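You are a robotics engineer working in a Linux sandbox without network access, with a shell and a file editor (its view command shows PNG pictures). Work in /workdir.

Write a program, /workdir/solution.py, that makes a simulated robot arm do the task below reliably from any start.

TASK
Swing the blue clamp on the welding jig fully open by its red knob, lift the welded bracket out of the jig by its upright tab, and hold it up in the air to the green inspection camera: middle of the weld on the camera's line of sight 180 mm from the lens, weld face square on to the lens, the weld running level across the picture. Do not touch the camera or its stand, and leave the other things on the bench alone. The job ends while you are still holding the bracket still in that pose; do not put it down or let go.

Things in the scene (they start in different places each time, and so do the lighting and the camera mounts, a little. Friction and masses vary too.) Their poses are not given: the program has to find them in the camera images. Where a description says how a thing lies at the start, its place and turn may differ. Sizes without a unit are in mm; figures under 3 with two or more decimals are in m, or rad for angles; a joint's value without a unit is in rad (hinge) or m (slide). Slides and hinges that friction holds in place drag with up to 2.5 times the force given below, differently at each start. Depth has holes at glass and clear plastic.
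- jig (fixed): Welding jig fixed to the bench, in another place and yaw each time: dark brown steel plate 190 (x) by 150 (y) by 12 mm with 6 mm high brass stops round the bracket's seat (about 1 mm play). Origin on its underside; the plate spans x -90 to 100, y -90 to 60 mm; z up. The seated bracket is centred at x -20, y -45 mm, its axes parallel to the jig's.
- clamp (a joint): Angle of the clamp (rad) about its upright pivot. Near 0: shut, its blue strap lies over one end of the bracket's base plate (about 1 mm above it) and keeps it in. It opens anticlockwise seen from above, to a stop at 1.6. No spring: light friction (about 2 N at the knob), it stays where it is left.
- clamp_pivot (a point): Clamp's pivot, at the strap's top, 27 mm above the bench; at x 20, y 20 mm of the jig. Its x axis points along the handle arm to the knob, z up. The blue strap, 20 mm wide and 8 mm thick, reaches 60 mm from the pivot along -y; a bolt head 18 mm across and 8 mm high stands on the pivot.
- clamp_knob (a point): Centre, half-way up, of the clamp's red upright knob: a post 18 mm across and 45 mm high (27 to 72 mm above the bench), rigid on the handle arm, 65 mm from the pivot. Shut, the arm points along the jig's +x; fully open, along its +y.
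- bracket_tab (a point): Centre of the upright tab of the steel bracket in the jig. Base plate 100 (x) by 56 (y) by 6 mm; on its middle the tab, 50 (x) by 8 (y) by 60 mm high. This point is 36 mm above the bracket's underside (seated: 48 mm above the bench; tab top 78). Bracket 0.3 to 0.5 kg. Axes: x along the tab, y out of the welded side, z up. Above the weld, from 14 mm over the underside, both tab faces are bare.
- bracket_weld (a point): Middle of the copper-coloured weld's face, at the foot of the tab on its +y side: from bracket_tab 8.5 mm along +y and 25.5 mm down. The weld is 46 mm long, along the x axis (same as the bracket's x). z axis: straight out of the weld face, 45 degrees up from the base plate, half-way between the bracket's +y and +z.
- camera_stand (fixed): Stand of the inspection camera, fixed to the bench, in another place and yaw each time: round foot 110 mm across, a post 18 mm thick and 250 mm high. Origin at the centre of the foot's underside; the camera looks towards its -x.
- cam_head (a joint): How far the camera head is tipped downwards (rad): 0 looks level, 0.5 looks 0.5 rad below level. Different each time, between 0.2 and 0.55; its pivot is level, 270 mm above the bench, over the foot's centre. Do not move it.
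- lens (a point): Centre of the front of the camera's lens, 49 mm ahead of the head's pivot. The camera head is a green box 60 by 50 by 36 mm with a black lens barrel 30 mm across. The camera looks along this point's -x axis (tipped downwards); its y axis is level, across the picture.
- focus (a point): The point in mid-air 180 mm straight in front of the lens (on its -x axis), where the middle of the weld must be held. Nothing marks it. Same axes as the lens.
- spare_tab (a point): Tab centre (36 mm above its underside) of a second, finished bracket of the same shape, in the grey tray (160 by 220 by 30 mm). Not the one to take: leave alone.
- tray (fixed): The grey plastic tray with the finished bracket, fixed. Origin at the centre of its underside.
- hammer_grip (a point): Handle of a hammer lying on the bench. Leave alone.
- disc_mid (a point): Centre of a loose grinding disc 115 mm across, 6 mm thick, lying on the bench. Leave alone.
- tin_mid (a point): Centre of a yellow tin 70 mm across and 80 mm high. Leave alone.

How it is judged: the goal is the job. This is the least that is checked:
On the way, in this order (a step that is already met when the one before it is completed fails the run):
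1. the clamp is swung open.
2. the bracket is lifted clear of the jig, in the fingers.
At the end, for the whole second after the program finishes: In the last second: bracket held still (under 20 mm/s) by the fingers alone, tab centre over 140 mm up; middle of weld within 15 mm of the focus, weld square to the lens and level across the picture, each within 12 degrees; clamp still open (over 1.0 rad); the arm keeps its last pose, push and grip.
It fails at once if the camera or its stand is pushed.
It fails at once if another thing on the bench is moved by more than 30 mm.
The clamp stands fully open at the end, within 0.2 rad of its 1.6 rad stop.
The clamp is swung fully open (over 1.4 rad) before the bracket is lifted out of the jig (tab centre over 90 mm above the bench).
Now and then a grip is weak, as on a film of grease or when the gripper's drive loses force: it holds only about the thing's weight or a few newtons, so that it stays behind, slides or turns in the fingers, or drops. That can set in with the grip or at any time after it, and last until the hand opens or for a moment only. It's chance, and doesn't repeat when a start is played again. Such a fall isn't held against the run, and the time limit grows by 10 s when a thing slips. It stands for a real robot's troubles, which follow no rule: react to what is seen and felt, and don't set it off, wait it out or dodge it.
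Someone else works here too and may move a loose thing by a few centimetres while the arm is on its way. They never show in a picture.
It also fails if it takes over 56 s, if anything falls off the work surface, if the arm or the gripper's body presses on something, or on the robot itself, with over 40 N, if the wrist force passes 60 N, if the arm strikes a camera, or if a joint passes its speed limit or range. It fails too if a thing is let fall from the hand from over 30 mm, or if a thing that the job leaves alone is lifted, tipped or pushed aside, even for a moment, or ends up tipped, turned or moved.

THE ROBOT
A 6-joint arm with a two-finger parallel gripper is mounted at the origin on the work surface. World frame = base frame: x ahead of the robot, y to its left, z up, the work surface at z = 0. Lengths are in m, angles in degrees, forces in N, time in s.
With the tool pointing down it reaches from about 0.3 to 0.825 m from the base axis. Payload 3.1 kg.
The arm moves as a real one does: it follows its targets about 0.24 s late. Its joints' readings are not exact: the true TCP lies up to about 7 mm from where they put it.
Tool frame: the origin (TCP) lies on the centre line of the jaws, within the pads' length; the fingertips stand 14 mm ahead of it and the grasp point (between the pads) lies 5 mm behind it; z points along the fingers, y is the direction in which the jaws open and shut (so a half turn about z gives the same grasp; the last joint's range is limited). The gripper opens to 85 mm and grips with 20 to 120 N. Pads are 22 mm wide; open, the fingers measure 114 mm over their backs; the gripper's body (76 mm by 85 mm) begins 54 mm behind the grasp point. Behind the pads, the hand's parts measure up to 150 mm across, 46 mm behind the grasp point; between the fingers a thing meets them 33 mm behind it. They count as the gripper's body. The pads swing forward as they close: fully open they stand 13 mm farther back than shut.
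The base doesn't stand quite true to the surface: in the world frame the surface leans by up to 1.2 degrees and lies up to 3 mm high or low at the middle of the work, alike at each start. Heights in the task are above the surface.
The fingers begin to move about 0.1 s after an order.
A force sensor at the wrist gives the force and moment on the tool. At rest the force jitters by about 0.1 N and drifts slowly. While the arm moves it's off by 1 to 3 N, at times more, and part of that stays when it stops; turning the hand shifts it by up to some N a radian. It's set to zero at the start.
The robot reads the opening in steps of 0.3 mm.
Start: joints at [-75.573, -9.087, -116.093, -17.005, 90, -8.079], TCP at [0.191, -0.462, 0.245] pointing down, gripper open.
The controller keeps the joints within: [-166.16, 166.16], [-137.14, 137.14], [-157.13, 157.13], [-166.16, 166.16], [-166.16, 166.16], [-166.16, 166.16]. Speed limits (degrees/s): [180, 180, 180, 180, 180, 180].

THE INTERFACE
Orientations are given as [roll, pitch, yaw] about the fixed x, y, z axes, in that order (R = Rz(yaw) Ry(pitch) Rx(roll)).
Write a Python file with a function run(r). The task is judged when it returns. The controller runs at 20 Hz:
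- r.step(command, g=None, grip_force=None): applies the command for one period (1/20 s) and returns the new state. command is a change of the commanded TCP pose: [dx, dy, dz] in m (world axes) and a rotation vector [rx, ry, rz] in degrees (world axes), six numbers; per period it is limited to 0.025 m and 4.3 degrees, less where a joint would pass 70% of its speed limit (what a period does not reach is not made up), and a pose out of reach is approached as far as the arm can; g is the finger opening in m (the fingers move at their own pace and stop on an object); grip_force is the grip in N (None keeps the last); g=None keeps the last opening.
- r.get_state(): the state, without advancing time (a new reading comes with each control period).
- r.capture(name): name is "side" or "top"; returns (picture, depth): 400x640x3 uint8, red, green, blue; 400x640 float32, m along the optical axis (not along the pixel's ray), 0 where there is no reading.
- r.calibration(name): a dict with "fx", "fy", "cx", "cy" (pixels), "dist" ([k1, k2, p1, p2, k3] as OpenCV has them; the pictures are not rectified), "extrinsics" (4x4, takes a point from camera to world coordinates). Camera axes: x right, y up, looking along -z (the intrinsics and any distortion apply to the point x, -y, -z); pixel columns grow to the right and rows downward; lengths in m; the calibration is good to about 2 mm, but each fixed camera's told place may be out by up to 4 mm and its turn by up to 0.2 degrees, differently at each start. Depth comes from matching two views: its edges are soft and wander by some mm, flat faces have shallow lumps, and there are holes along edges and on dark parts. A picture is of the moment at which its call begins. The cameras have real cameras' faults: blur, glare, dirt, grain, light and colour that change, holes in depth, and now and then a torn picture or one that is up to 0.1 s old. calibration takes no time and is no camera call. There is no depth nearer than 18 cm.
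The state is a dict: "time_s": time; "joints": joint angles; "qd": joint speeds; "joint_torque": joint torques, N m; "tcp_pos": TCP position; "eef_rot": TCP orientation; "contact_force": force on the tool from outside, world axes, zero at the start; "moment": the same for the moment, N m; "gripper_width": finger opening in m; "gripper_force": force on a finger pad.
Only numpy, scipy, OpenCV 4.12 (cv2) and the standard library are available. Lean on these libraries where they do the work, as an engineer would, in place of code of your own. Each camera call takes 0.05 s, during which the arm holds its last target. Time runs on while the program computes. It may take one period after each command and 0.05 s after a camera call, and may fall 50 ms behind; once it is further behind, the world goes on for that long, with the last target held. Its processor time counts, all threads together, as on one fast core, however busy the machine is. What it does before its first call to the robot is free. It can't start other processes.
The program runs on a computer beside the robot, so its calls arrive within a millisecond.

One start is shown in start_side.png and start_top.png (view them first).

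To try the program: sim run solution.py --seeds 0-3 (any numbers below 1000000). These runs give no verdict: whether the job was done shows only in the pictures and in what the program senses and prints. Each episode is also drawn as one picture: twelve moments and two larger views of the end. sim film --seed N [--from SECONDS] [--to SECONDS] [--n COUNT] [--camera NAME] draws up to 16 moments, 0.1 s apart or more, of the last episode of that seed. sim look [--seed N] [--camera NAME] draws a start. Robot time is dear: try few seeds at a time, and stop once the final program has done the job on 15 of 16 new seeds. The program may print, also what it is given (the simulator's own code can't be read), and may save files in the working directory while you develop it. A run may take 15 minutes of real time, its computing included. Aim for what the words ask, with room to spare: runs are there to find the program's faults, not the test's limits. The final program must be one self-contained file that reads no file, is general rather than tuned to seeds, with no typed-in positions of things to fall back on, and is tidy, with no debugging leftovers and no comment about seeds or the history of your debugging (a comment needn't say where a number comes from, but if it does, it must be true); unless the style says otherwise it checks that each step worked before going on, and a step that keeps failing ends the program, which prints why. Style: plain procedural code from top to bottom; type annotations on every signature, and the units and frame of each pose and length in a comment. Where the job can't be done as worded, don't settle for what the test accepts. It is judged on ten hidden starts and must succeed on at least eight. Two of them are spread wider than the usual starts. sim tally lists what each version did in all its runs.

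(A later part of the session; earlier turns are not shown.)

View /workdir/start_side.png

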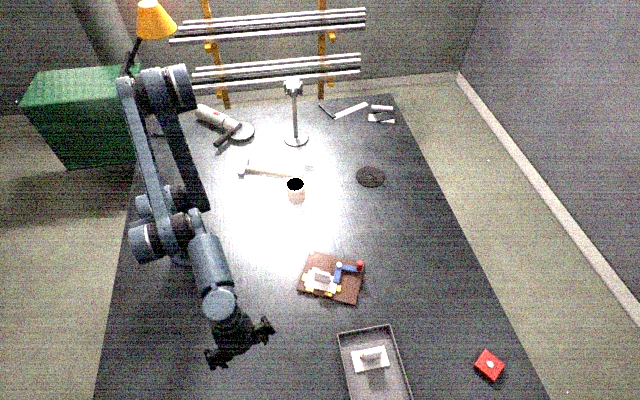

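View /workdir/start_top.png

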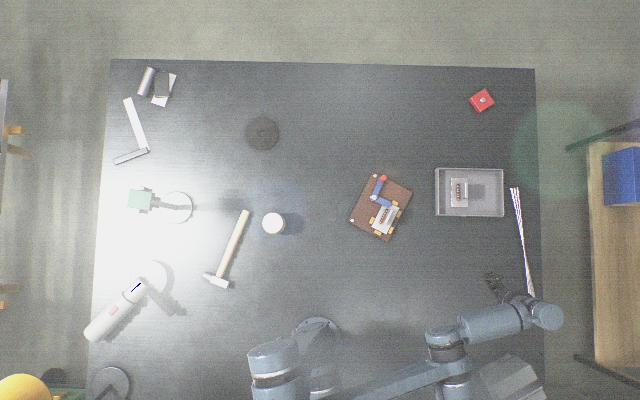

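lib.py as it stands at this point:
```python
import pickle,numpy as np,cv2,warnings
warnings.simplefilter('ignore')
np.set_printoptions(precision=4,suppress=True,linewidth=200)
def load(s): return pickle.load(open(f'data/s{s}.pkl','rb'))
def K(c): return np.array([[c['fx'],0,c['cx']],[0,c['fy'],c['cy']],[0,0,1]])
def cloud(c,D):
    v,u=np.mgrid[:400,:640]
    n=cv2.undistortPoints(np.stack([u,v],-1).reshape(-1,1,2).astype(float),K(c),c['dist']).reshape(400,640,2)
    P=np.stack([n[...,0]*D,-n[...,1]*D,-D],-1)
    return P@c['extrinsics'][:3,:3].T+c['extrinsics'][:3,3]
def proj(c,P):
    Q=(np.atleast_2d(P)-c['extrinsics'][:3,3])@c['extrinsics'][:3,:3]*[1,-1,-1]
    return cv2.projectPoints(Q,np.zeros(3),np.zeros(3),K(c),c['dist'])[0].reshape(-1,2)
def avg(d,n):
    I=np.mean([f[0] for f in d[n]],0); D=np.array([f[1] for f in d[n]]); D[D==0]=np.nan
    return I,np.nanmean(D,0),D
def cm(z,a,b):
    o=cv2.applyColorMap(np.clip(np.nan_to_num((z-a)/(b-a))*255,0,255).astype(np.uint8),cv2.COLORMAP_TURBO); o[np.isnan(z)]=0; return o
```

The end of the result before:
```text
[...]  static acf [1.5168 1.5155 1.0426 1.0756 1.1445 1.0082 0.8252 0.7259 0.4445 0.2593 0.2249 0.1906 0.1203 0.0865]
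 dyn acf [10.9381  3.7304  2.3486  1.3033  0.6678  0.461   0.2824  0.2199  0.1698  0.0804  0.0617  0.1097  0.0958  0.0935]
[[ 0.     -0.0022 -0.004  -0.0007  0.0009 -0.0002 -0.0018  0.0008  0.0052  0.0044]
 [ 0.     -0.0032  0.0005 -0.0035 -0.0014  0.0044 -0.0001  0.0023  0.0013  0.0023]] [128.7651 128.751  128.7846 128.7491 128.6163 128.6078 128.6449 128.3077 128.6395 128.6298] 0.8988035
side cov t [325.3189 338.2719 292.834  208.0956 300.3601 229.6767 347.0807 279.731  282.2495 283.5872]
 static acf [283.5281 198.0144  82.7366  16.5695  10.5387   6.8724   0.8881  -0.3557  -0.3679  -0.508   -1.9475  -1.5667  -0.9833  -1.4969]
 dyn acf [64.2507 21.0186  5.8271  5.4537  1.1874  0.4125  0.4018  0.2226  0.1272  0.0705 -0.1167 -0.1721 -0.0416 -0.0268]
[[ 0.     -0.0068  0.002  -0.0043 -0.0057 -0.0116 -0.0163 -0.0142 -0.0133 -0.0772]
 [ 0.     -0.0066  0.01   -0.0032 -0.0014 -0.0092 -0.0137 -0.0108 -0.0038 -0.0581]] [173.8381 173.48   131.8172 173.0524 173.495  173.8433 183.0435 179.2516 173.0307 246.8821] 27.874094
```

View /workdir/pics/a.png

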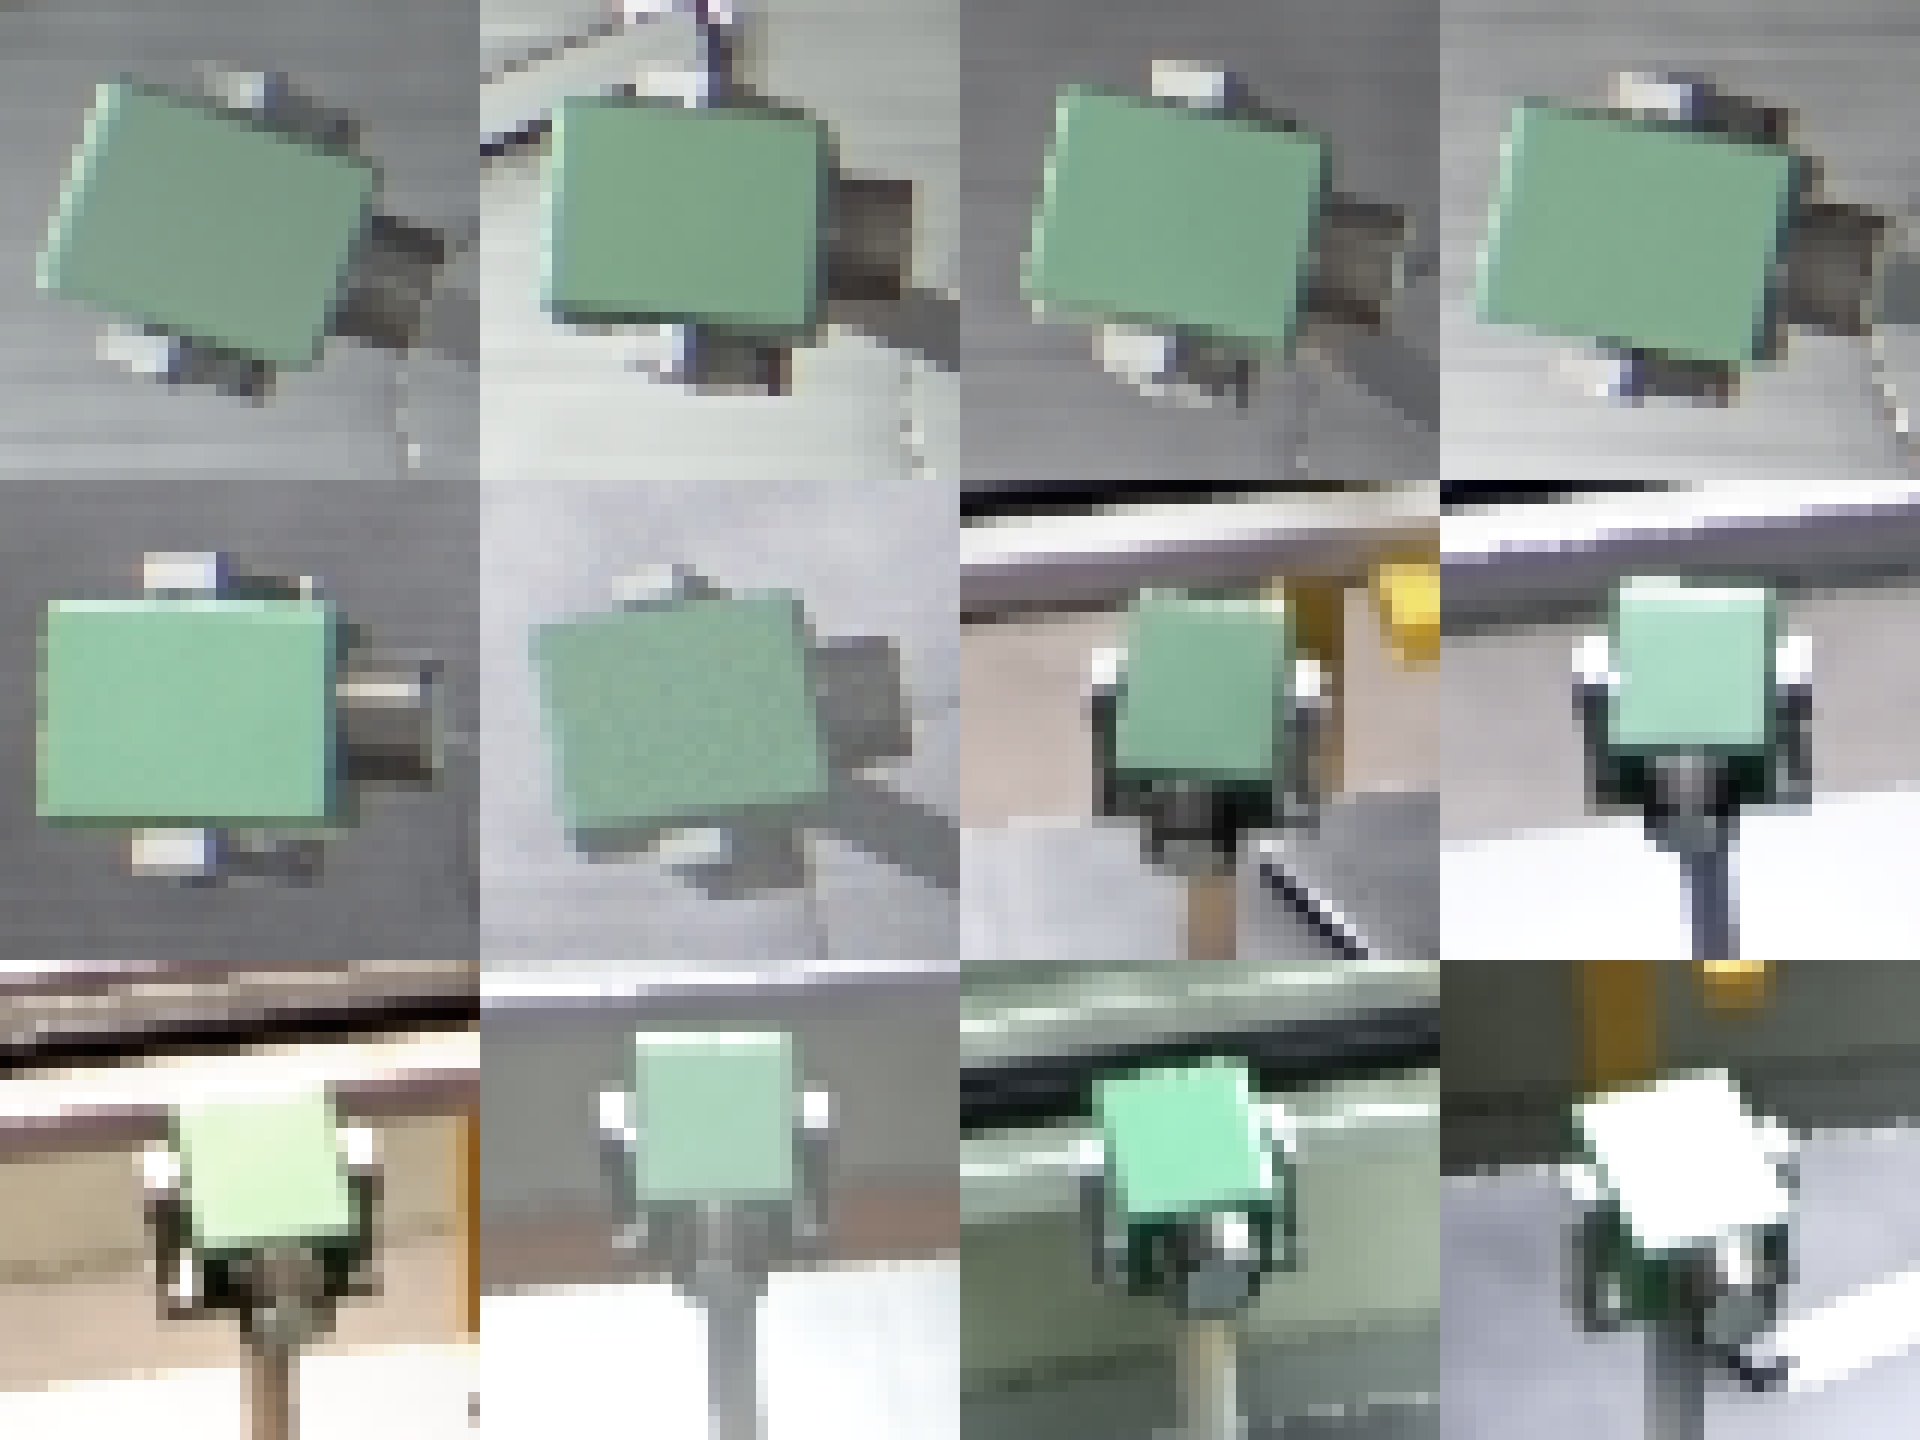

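```bash
cd /workdir; cat > v4.py <<'E'
from lib import *
rows=[]
for n,s in [('side',s) for s in(1,3,5,6,7,13)]+[('top',11),('top',9)]:
    d=load(s); I,D,Ds=avg(d,'top'); P=cloud(d['cal']['top'],D)
    m=(P[...,2]>.25)&(P[...,2]<.32)&(P[...,0]>.3)&(P[...,1]>.2)&(P[...,1]<.7)
    h=np.median(P[m],0)
    u,v=proj(d['cal'][n],h-[0,0,.02])[0].astype(int)
    ims=[f[0][v-20:v+20,u-20:u+20,::-1] for f in d[n][:8]]
    if n=='top':
        a=np.mean(ims,0); ims[-1]=((a-a.min())/np.ptp(a)*255).astype(np.uint8); print(a.min(),a.max())
    rows.append(np.hstack([cv2.resize(i,None,fx=6,fy=6,interpolation=cv2.INTER_NEAREST) for i in ims]))
cv2.imwrite('pics/a.png',np.vstack(rows))
d=load(1); I,D,Ds=avg(d,'top');P=cloud(d['cal']['top'],D);u,v=proj(d['cal']['top'],np.array([.4862,.3842,.28]))[0].astype(int)
print(np.round(Ds[:4,v,u-18:u+24]*1e3));print(np.round(D[v,u-18:u+24]*1e3));print(I[v,u-18:u+24,1])
E
python3 v4.py
```

View /workdir/pics/a.png

```text
217.5 240.0
116.5 240.0
[[1352. 1348. 1348. 1345.   nan   nan   nan 1043. 1051. 1049. 1049. 1049. 1050. 1051. 1057. 1051. 1051. 1051. 1053. 1052. 1054. 1055. 1057. 1057. 1061. 1061. 1067. 1063. 1067. 1067. 1070. 1071.
  1069. 1070. 1073. 1101. 1167. 1262. 1323. 1338. 1333. 1335.]
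 [1350. 1350. 1349. 1349.   nan   nan   nan 1051. 1044. 1042. 1043. 1050. 1050. 1050. 1048. 1052. 1053. 1047. 1052. 1055. 1053. 1058. 1058. 1059. 1057. 1063. 1060. 1067. 1063. 1068. 1067. 1071.
  1068. 1068. 1078.   nan   nan 1286. 1330. 1333. 1335. 1332.]
 [1351. 1348. 1341. 1340.   nan   nan   nan   nan 1040. 1044. 1045. 1047. 1046. 1050. 1052. 1052. 1052. 1053. 1051. 1056. 1058. 1056. 1055. 1057. 1063. 1056. 1062. 1064. 1067. 1066. 1068. 1070.
  1072. 1072. 1089.   nan   nan   nan 1332. 1339. 1335. 1332.]
 [1338. 1340. 1348. 1348.   nan   nan   nan   nan 1045. 1048. 1048. 1047. 1045. 1048. 1050. 1051. 1056. 1053. 1052. 1055. 1054. 1057. 1061. 1065. 1061. 1063. 1062. 1068. 1062. 1067. 1067. 1069.
  1072. 1072. 1085. 1118. 1227. 1308. 1328. 1330. 1334. 1333.]]
[1344. 1346. 1345. 1345.   nan   nan   nan 1047. 1045. 1046. 1047. 1048. 1049. 1050. 1051. 1052. 1052. 1053. 1053. 1054. 1054. 1055. 1057. 1058. 1060. 1060. 1061. 1064. 1065. 1067. 1068. 1069. 1070.
 1072. 1084. 1110. 1197. 1304. 1329. 1333. 1332. 1331.]
[121.4 122.7 124.2 124.9 125.6 126.2 150.1 193.6 197.7 197.7 197.8 197.2 197.3 196.4 195.7 194.3 194.8 194.2 195.  195.1 195.1 196.  196.4 197.  196.9 196.4 196.9 197.1 195.8 153.  108.5 114.8 116.5
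 117.2 117.3 118.1 118.5 132.6 138.8 137.9 136.6 137. ]
```

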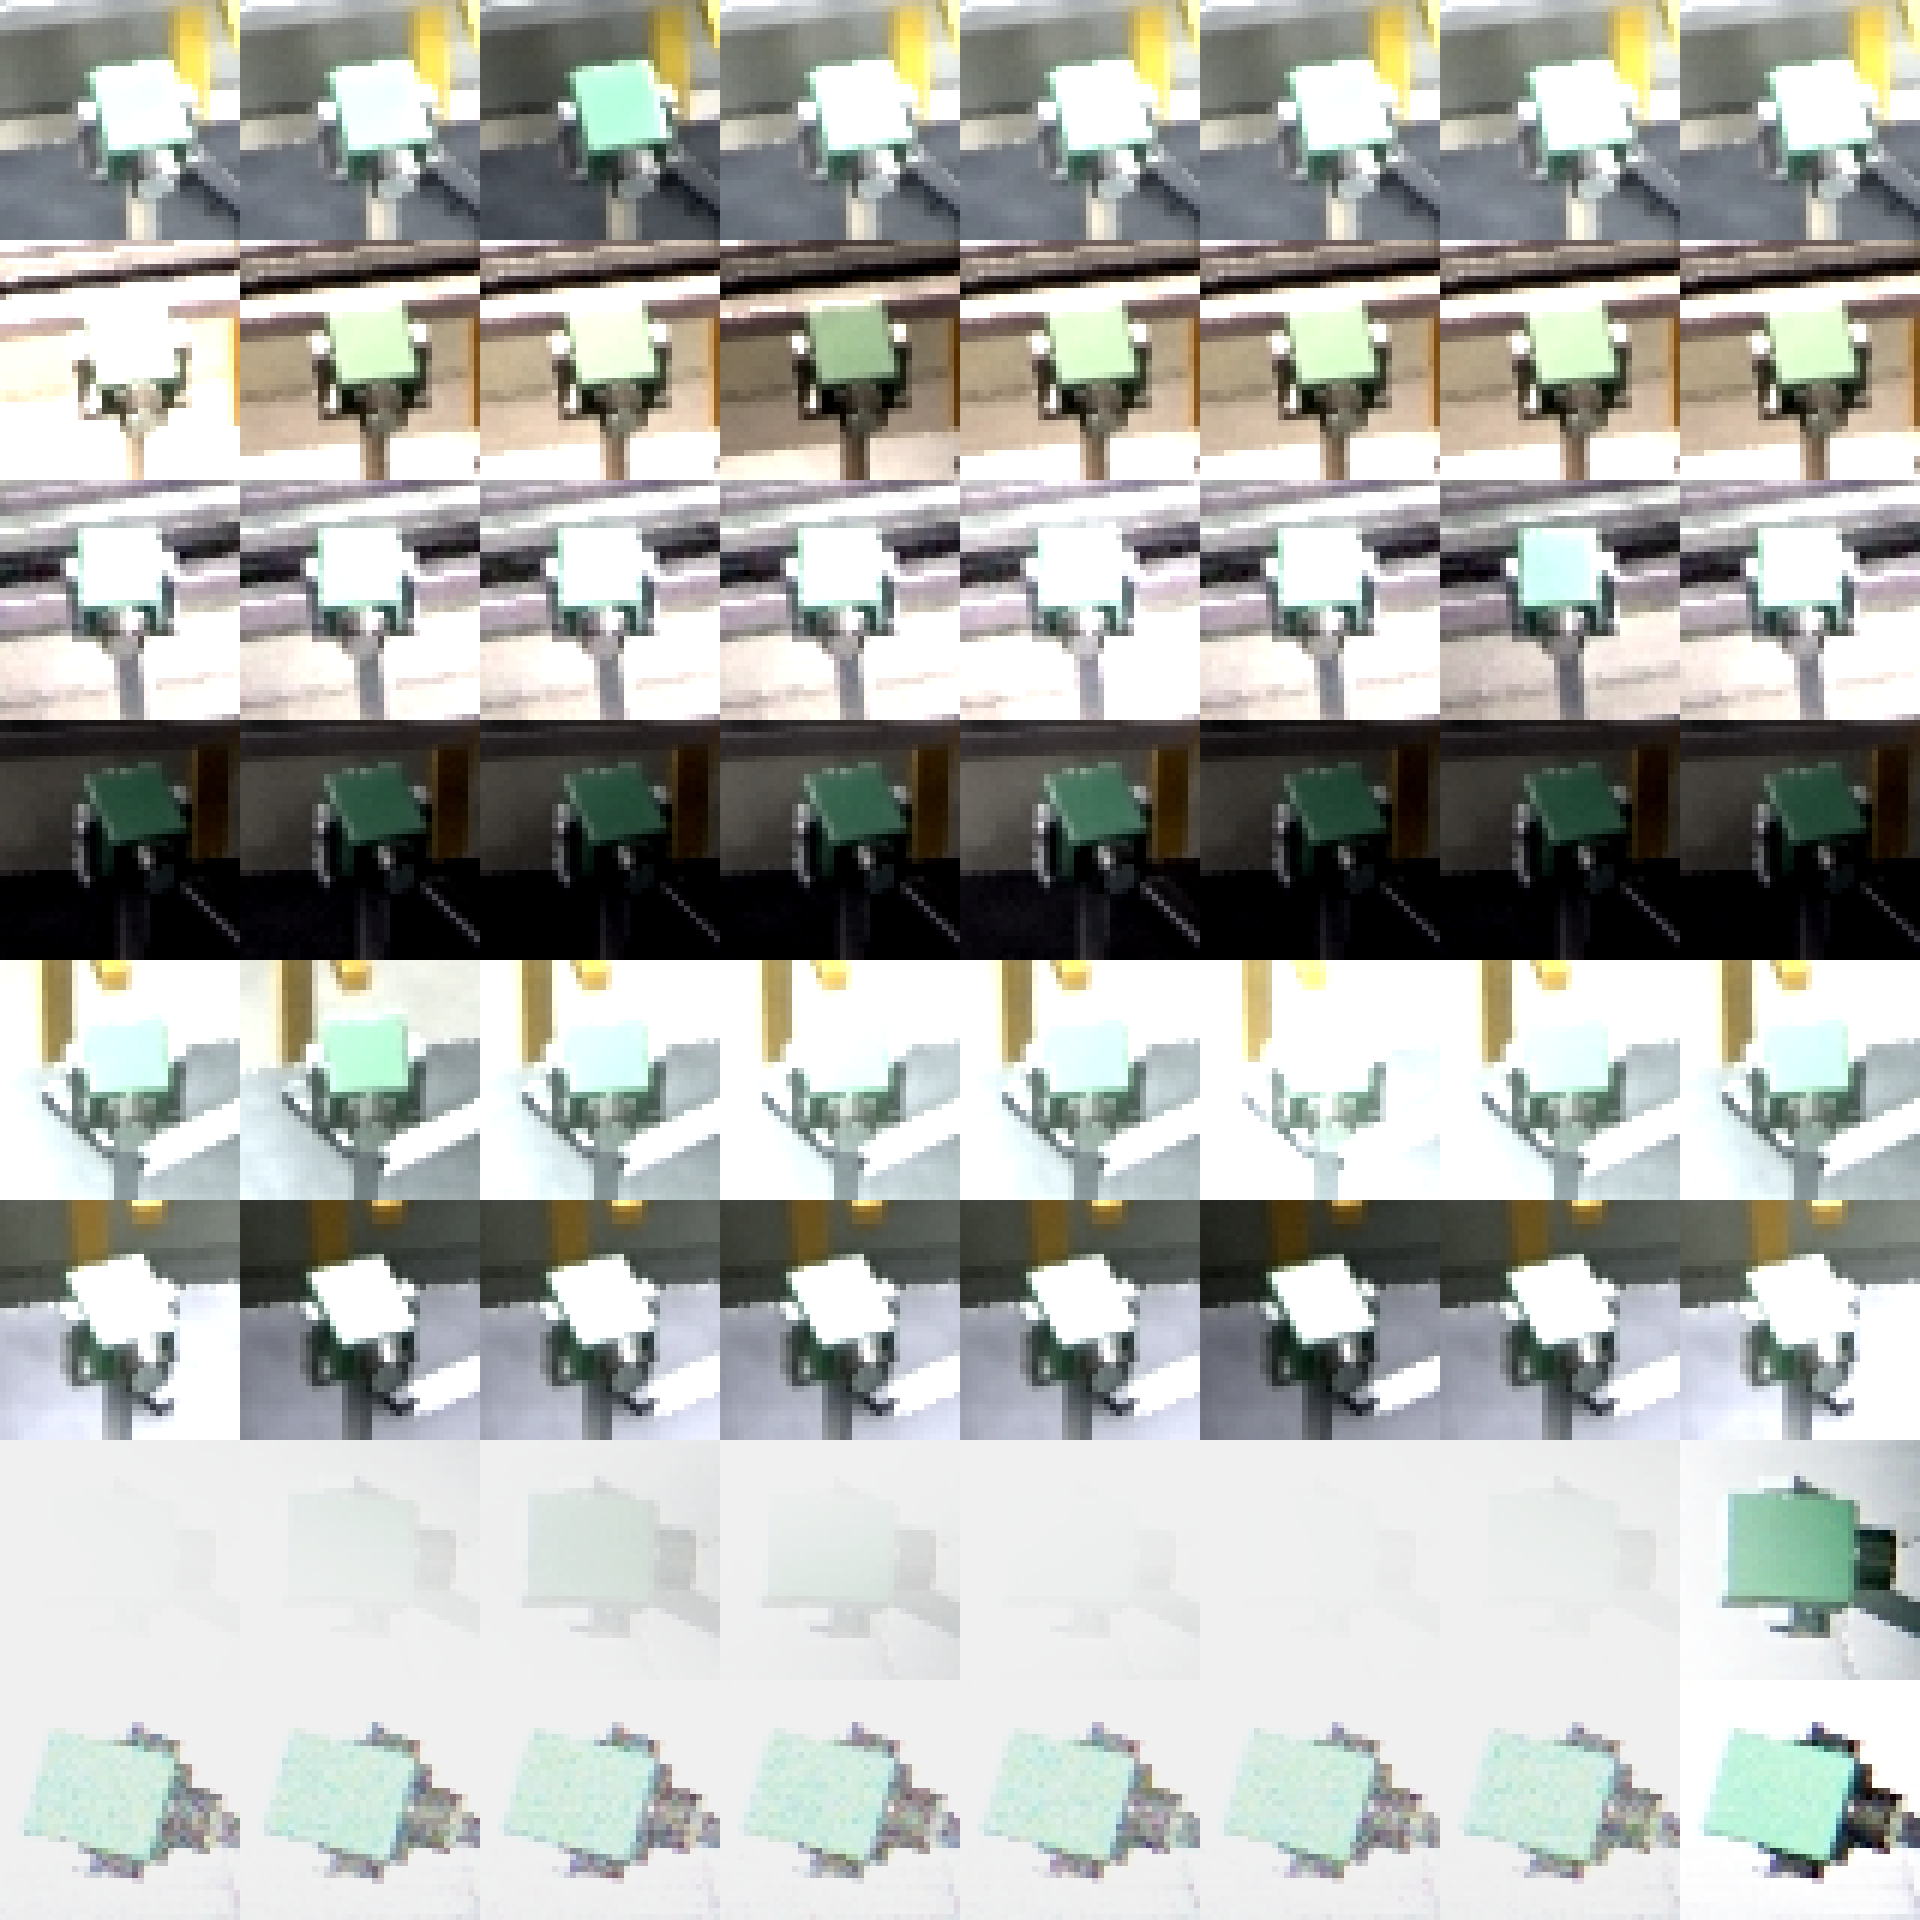

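```bash
cd /workdir; cat > proto.py <<'E'
from lib import *
from scipy.spatial.transform import Rotation as Rot
from scipy import ndimage as ndi
from scipy.optimize import least_squares
def T(p=(0,0,0),rv=(0,0,0)):
    M=np.eye(4);M[:3,:3]=cv2.Rodrigues(np.array(rv,float))[0];M[:3,3]=p;return M
def app(M,P): return P@M[:3,:3].T+M[:3,3]
def views(s):
    d=load(s);out={}
    for n in('top','side'):
        I,D,Ds=avg(d,n);c=dict(d['cal'][n]);D[np.isnan(Ds).mean(0)>.5]=np.nan;P=cloud(c,D)
        fr=sorted([f[0] for f in d[n]],key=lambda a:a.mean())
        if n=='side': I=np.mean(fr[:3],0)
        m=(abs(P[...,2])<.03)&(P[...,0]>.15)&(P[...,0]<.85)&(abs(P[...,1])<.6)
        Q=P[m];k=np.ones(len(Q),bool);A=np.c_[Q[:,0]-.5,Q[:,1],np.ones(len(Q))]
        for t in(.01,.006,.004,.004):
            p=np.linalg.lstsq(A[k],Q[k,2],rcond=None)[0];e=Q[:,2]-A@p;k=abs(e)<t
        B=T((.5,0,p[2]),(p[1],-p[0],0))@T((-.5,0,0))
        c['extrinsics']=np.linalg.inv(B)@c['extrinsics']
        out[n]=dict(I=I.astype(np.float32),D=D,c=c,P=cloud(c,D),o=c['extrinsics'][:3,3])
    return out
def rays(c,u,v):
    n=cv2.undistortPoints(np.stack([u,v],-1).reshape(-1,1,2).astype(float),K(c),c['dist']).reshape(-1,2)
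    return (np.c_[n[:,0],-n[:,1],-np.ones(len(n))]@c['extrinsics'][:3,:3].T).T.astype(np.float32).copy()
def cast(o,R,parts):
    dep=np.full(R.shape[1],np.inf,np.float32);lab=np.zeros(R.shape[1],int)
    for i,(M,half,rnd) in enumerate(parts):
        a=((o-M[:3,3])@M[:3,:3]).astype(np.float32)[:,None];d=M[:3,:3].T.astype(np.float32)@R
        t0=-(a*d).sum(0)/(d*d).sum(0); a=a+d*t0
        h=np.array(half,np.float32)[:,None]
        mid=-a/d;w=h/abs(d)
        if rnd:
            q=d[0]**2+d[1]**2;mid[:2]=-(a[0]*d[0]+a[1]*d[1])/q
            w[:2]=np.sqrt(mid[0]**2-(a[0]**2+a[1]**2-h[0]**2)/q)
        lo=mid-w;tn=lo.max(0);k=np.flatnonzero((tn<(mid+w).min(0))&(tn+t0<dep))
        f=lo[:,k].argmax(0)
        if rnd:
            p=a[:,k]+d[:,k]*tn[k];f=np.where(f==2,0,1+((np.arctan2(p[1],p[0])/2/np.pi+.5)*10).astype(int)%10)
        dep[k]=(tn+t0)[k];lab[k]=1+11*i+f
    return dep,lab
G0=dict(cy=.031,ct=.004,cx=.010,ctop=.010,cbot=-.030,bx=.030,by=.025,bz=.018,bl=.049,br=.015,off=0.)
def head(p,yaw,pitch,G=G0,grow=0):
    S=T(p,(0,0,yaw));H=S@T(rv=(0,-pitch,0))
    zc=(G['ctop']+G['cbot'])/2;zh=(G['ctop']-G['cbot'])/2
    return [(H@T((G['off'],0,0)),(G['bx']+grow,G['by']+grow,G['bz']),0),(H@T((-G['bl']+.015,0,0),(0,np.pi/2,0)),(G['br'],G['br'],.015),1),
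      (S@T((0,G['cy'],zc)),(G['cx'],G['ct'],zh),0),(S@T((0,-G['cy'],zc)),(G['cx'],G['ct'],zh),0),(S@T((0,0,-.145)),(.009,.009,.125),1)]
def patch(V,p,hw,ss):
    u,v=np.round(proj(V['c'],p)[0]).astype(int);sl=np.s_[v-hw:v+hw,u-hw:u+hw]
    j,i=np.mgrid[:2*hw*ss,:2*hw*ss]
    uu=u-hw-.5+(i+(j%ss+.5)/ss)/ss;vv=v-hw-.5+(j+(ss-.5-i%ss)/ss)/ss
    return dict(I=V['I'][sl],D=V['D'][sl],P=V['P'][sl],R=rays(V['c'],uu,vv),pix=((j//ss)*2*hw+i//ss).ravel(),n=2*hw,ss=ss,o=V['o'])
def cover(Pa,parts,sig):
    dep,lab=cast(Pa['o'],Pa['R'],parts);n=Pa['n'];L=1+11*len(parts)
    W=np.bincount(Pa['pix']*L+lab,minlength=n*n*L).reshape(n,n,L).astype(np.float32)/Pa['ss']**2
    return cv2.GaussianBlur(W,(5,5),sig)
def colour_step(Pa,f,x,steps,sig=.45):
    W=cover(Pa,f(x),sig);I=Pa['I'];n=Pa['n']
    out=(W[...,0]>.98).astype(np.float32)
    g=lambda a:ndi.gaussian_filter(a,(1.,1.,0),truncate=6)
    den=g(out[...,None])+1e-12;bg=g(I*out[...,None])/den;bv=np.maximum(g(I*I*out[...,None])/den-bg**2,0).mean(-1)
    con=np.linalg.norm(cv2.morphologyEx(I,cv2.MORPH_GRADIENT,np.ones((3,3))),axis=-1)/1.73
    sd=np.sqrt((.02*np.ptp(I))**2+(.08*con)**2+bv*W[...,0]**2).ravel()
    w=(1-out.ravel())/sd;A=W.reshape(n*n,-1);Y=I.reshape(-1,3)-A[:,:1]*bg.reshape(-1,3);ww=w
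    for _ in range(3):
        Aw=A[:,1:]*ww[:,None];lam=.3/np.ptp(I)**2*4
        C=np.linalg.solve(Aw.T@Aw+lam*np.eye(Aw.shape[1]),Aw.T@(Y*ww[:,None])+lam*I.mean((0,1)))
        E=Y-A[:,1:]@C;ww=w/np.sqrt(1+(E**2).mean(1)*w*w/4)
    J=[]
    for k,s in enumerate(steps):
        dx=np.zeros(len(x));dx[k]=s
        dA=(cover(Pa,f(x+dx),sig)-cover(Pa,f(x-dx),sig)).reshape(n*n,-1)/(2*s)
        j=(dA[:,1:]@C+dA[:,:1]*bg.reshape(-1,3))*ww[:,None]
        j=j-Aw@np.linalg.solve(Aw.T@Aw+lam*np.eye(Aw.shape[1]),Aw.T@j)
        J.append(j.ravel())
    J=np.array(J);r=(E*ww[:,None]).ravel()
    return J@J.T/3,J@r/3,(I-E.reshape(n,n,3)),np.sum(r**2)/3/(w>0).sum()
def init(V):
    P=V['top']['P'];m=(P[...,2]>.25)&(P[...,2]<.32)&(P[...,0]>.3)&(P[...,1]>.2)&(P[...,1]<.7)
    Q=P[ndi.binary_erosion(m,iterations=3)];c=Q.mean(0);p=np.linalg.lstsq(Q[:,:2]-c[:2],Q[:,2]-c[2],rcond=None)[0]
    yaw=np.arctan2(p[1],p[0]);pit=np.arctan(np.hypot(*p))
    return np.r_[c[:2]+np.array([np.cos(yaw),np.sin(yaw)])*(.018*np.sin(pit)+.003),.27],yaw,pit
def depth_pitch(V,p,yaw,pit,er,lump,ell):
    Pa=patch(V,p,24,1);n=48
    def ren(x):
        d,l=cast(Pa['o'],Pa['R'],head(p,yaw,x));return d.reshape(n,n),l.reshape(n,n)
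    for it in range(3):
        d,l=ren(pit);m=ndi.distance_transform_edt((l>0)&(l<23))>er;m&=np.isfinite(Pa['D'])
        bl=lambda d:ndi.gaussian_filter(np.where(np.isfinite(d),d,0),.9)/ndi.gaussian_filter(np.isfinite(d)*1.,.9)
        e=(Pa['D']-bl(d));m&=abs(e-np.median(e[m]))<.01
        j=((bl(ren(pit+.05)[0])-bl(ren(pit-.05)[0]))/.1)[m];A=np.c_[j,np.ones(len(j))]
        uv=np.argwhere(m);r2=((uv[:,None]-uv)**2).sum(-1)
        C=lump**2*(np.exp(-r2/ell**2)+np.eye(len(uv))*1.+.5*np.exp(-np.sqrt(r2)/2.5));Ci=np.linalg.solve(C,A)
        H=np.linalg.inv(A.T@Ci);s=H@Ci.T@e[m];pit+=s[0]
    return pit,np.sqrt(H[0,0]),s[1],e-s[1]
def fit1(V,p,yaw,pit,hw,G=G0,n=12):
    Pa=patch(V,p-[0,0,.005],hw,3);ax=V['c']['extrinsics'][:3,:2]
    f=lambda x:head(p+ax@x[:2],x[2],x[3],G,x[4]);x=np.array([0,0,yaw,pit,0.]);x0=x.copy();pr=np.diag(1/np.array([.02,.02,.2,.2,.001])**2)
    for it in range(n):
        H,g,im,c=colour_step(Pa,f,x,[.001,.001,.03,.04,.0007],.9 if it<5 else .45)
        q=pr*np.diag([1,1,1,1e3,1e3]) if it<5 else pr
        x+=np.linalg.solve(H+q,g-q@(x-x0))*1.3
    return p+ax@x[:2],x,np.sqrt(np.diag(np.linalg.inv(H+pr))),Pa,im,c
def job(s,G=G0):
    V=views(s);p,yaw,pit=init(V);row=[];res=[]
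    for n,hw,er,lump in(('top',22,2.5,.0008),('side',18,2.5,.0022)):
        if n=='side':
            P=V[n]['P'];m=(np.linalg.norm(P-p,axis=-1)<.07)&(P[...,2]>.25);p=P[m].mean(0)-[-.002,-.017,.004]
        p,x,sd,Pa,im,c=fit1(V[n],p,yaw,pit,hw,G);yaw=x[2]
        dp=depth_pitch(V[n],p,yaw,pit,er,lump,6.5)
        res.append(np.r_[p*1e3,np.degrees([x[2],x[3],dp[0],sd[2],sd[3],dp[1]]),x[4]*1e3,dp[2]*1e3,c])
        row+=[cv2.resize(a,(264,264),interpolation=cv2.INTER_NEAREST) for a in(Pa['I'][...,::-1].astype(np.uint8),im[...,::-1].clip(0,255).astype(np.uint8),cm(dp[3],-.006,.006))]
    return np.array(res),np.hstack(row)
if __name__=='__main__':
    from multiprocessing import Pool
    o=Pool(4).map(job,range(14));np.set_printoptions(precision=2)
    for s,(r,_) in enumerate(o): print(s,r[0],'\n ',r[1])
    cv2.imwrite('pics/a.png',np.vstack([i for _,i in o[:7]]))
E
export OMP_NUM_THREADS=1 OPENBLAS_NUM_THREADS=1; time python3 proto.py
```

View /workdir/pics/a.png

```text
0 [505.94 415.02 269.93  73.1   30.67  29.67   0.14   0.32   0.93  -1.56   0.06   0.84] 
  [499.9  410.01 268.02  70.75  31.58  29.65   0.26   0.39   1.86  -1.12   1.04   0.99]
1 [490.44 389.02 270.55  90.97  14.99  21.4    0.13   0.39   0.77  -0.71   1.16   0.79] 
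  [492.82 380.03 271.77  91.59  24.01  23.51   0.22   0.38   1.73  -0.59   3.28   0.93]
2 [440.43 440.07 270.02  77.67  22.47  22.89   0.13   0.52   0.89  -0.6    0.62   0.99] 
  [439.34 447.81 271.95  77.85  23.8   24.85   0.22   0.35   1.86  -0.77   0.28   0.93]
3 [455.57 455.46 270.13  91.58  29.29  22.9    0.12   0.38   0.96  -1.38  -0.99   1.35] 
  [457.15 460.1  273.44  92.36  25.9   23.52   0.21   0.34   1.53  -0.84   1.88   1.14]
4 [514.13 468.8  270.3   89.    20.04  21.62   0.11   0.34   0.81  -1.03   1.87   0.87] 
  [511.46 475.71 274.48  91.13  29.59  27.18   0.25   0.48   1.76  -0.45   1.74   1.09]
5 [424.96 535.16 270.1   80.91  18.88  20.55   0.13   0.33   0.78  -0.67  -1.11   0.89] 
  [421.61 531.73 270.64  79.65  23.15  19.31   0.24   0.34   1.52  -0.12   2.6    0.96]
6 [484.48 408.35 270.28 102.31  11.4   14.79   0.12   0.33   0.82  -0.73   0.12   1.01] 
  [488.75 409.64 273.69 101.02  19.86  15.99   0.28   0.43   1.51  -1.62   2.86   1.14]
7 [554.35 350.62 270.17  82.06  15.77  17.51   0.15   0.46   0.79  -0.9   -0.28   0.85] 
  [550.74 349.88 268.63  84.18  15.1   15.01   0.21   0.36   1.55   0.12   3.74   1.18]
8 [432.52 475.64 269.94  83.21  14.24  13.98   0.13   0.28   0.78  -1.37   1.04   0.84] 
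  [430.44 470.86 273.23  83.36  21.71  23.7    0.2    0.4    1.79   0.69   0.84   1.33]
9 [467.51 487.79 270.13  77.38  14.81  12.28   0.1    0.29   0.64  -2.1    2.66   1.08] 
  [456.95 487.79 272.02  74.73  13.79   8.16   0.27   0.32   1.31  -0.06   5.1    1.06]
10 [391.07 452.41 270.05  84.11  35.81  27.53   0.17   0.39   0.87  -0.67  -1.68   0.73] 
  [386.14 455.37 273.37  84.16  28.37  26.94   0.27   0.45   1.77  -1.61   1.6    0.93]
11 [502.15 348.17 270.51  90.85  34.08  29.33   0.13   0.33   0.66  -1.61   3.26   1.51] 
  [507.04 348.5  270.46  90.15  27.22  25.57   0.22   0.33   1.71  -0.97   1.15   1.28]
12 [434.37 517.   270.06  86.18  16.05  15.54   0.13   0.37   0.63  -0.97   0.99   1.1 ] 
  [425.44 514.69 269.82  91.67  15.37  11.21   0.24   0.35   1.42  -0.62   4.56   1.1 ]
13 [534.91 351.28 270.24 100.52  12.8   12.59   0.13   0.28   0.82  -1.23   1.88   0.9 ] 
  [528.45 351.41 271.36 100.25  15.34  10.71   0.21   0.24   1.55  -0.3    4.49   0.89]

real	0m2.523s
user	0m6.948s
sys	0m0.574s
```

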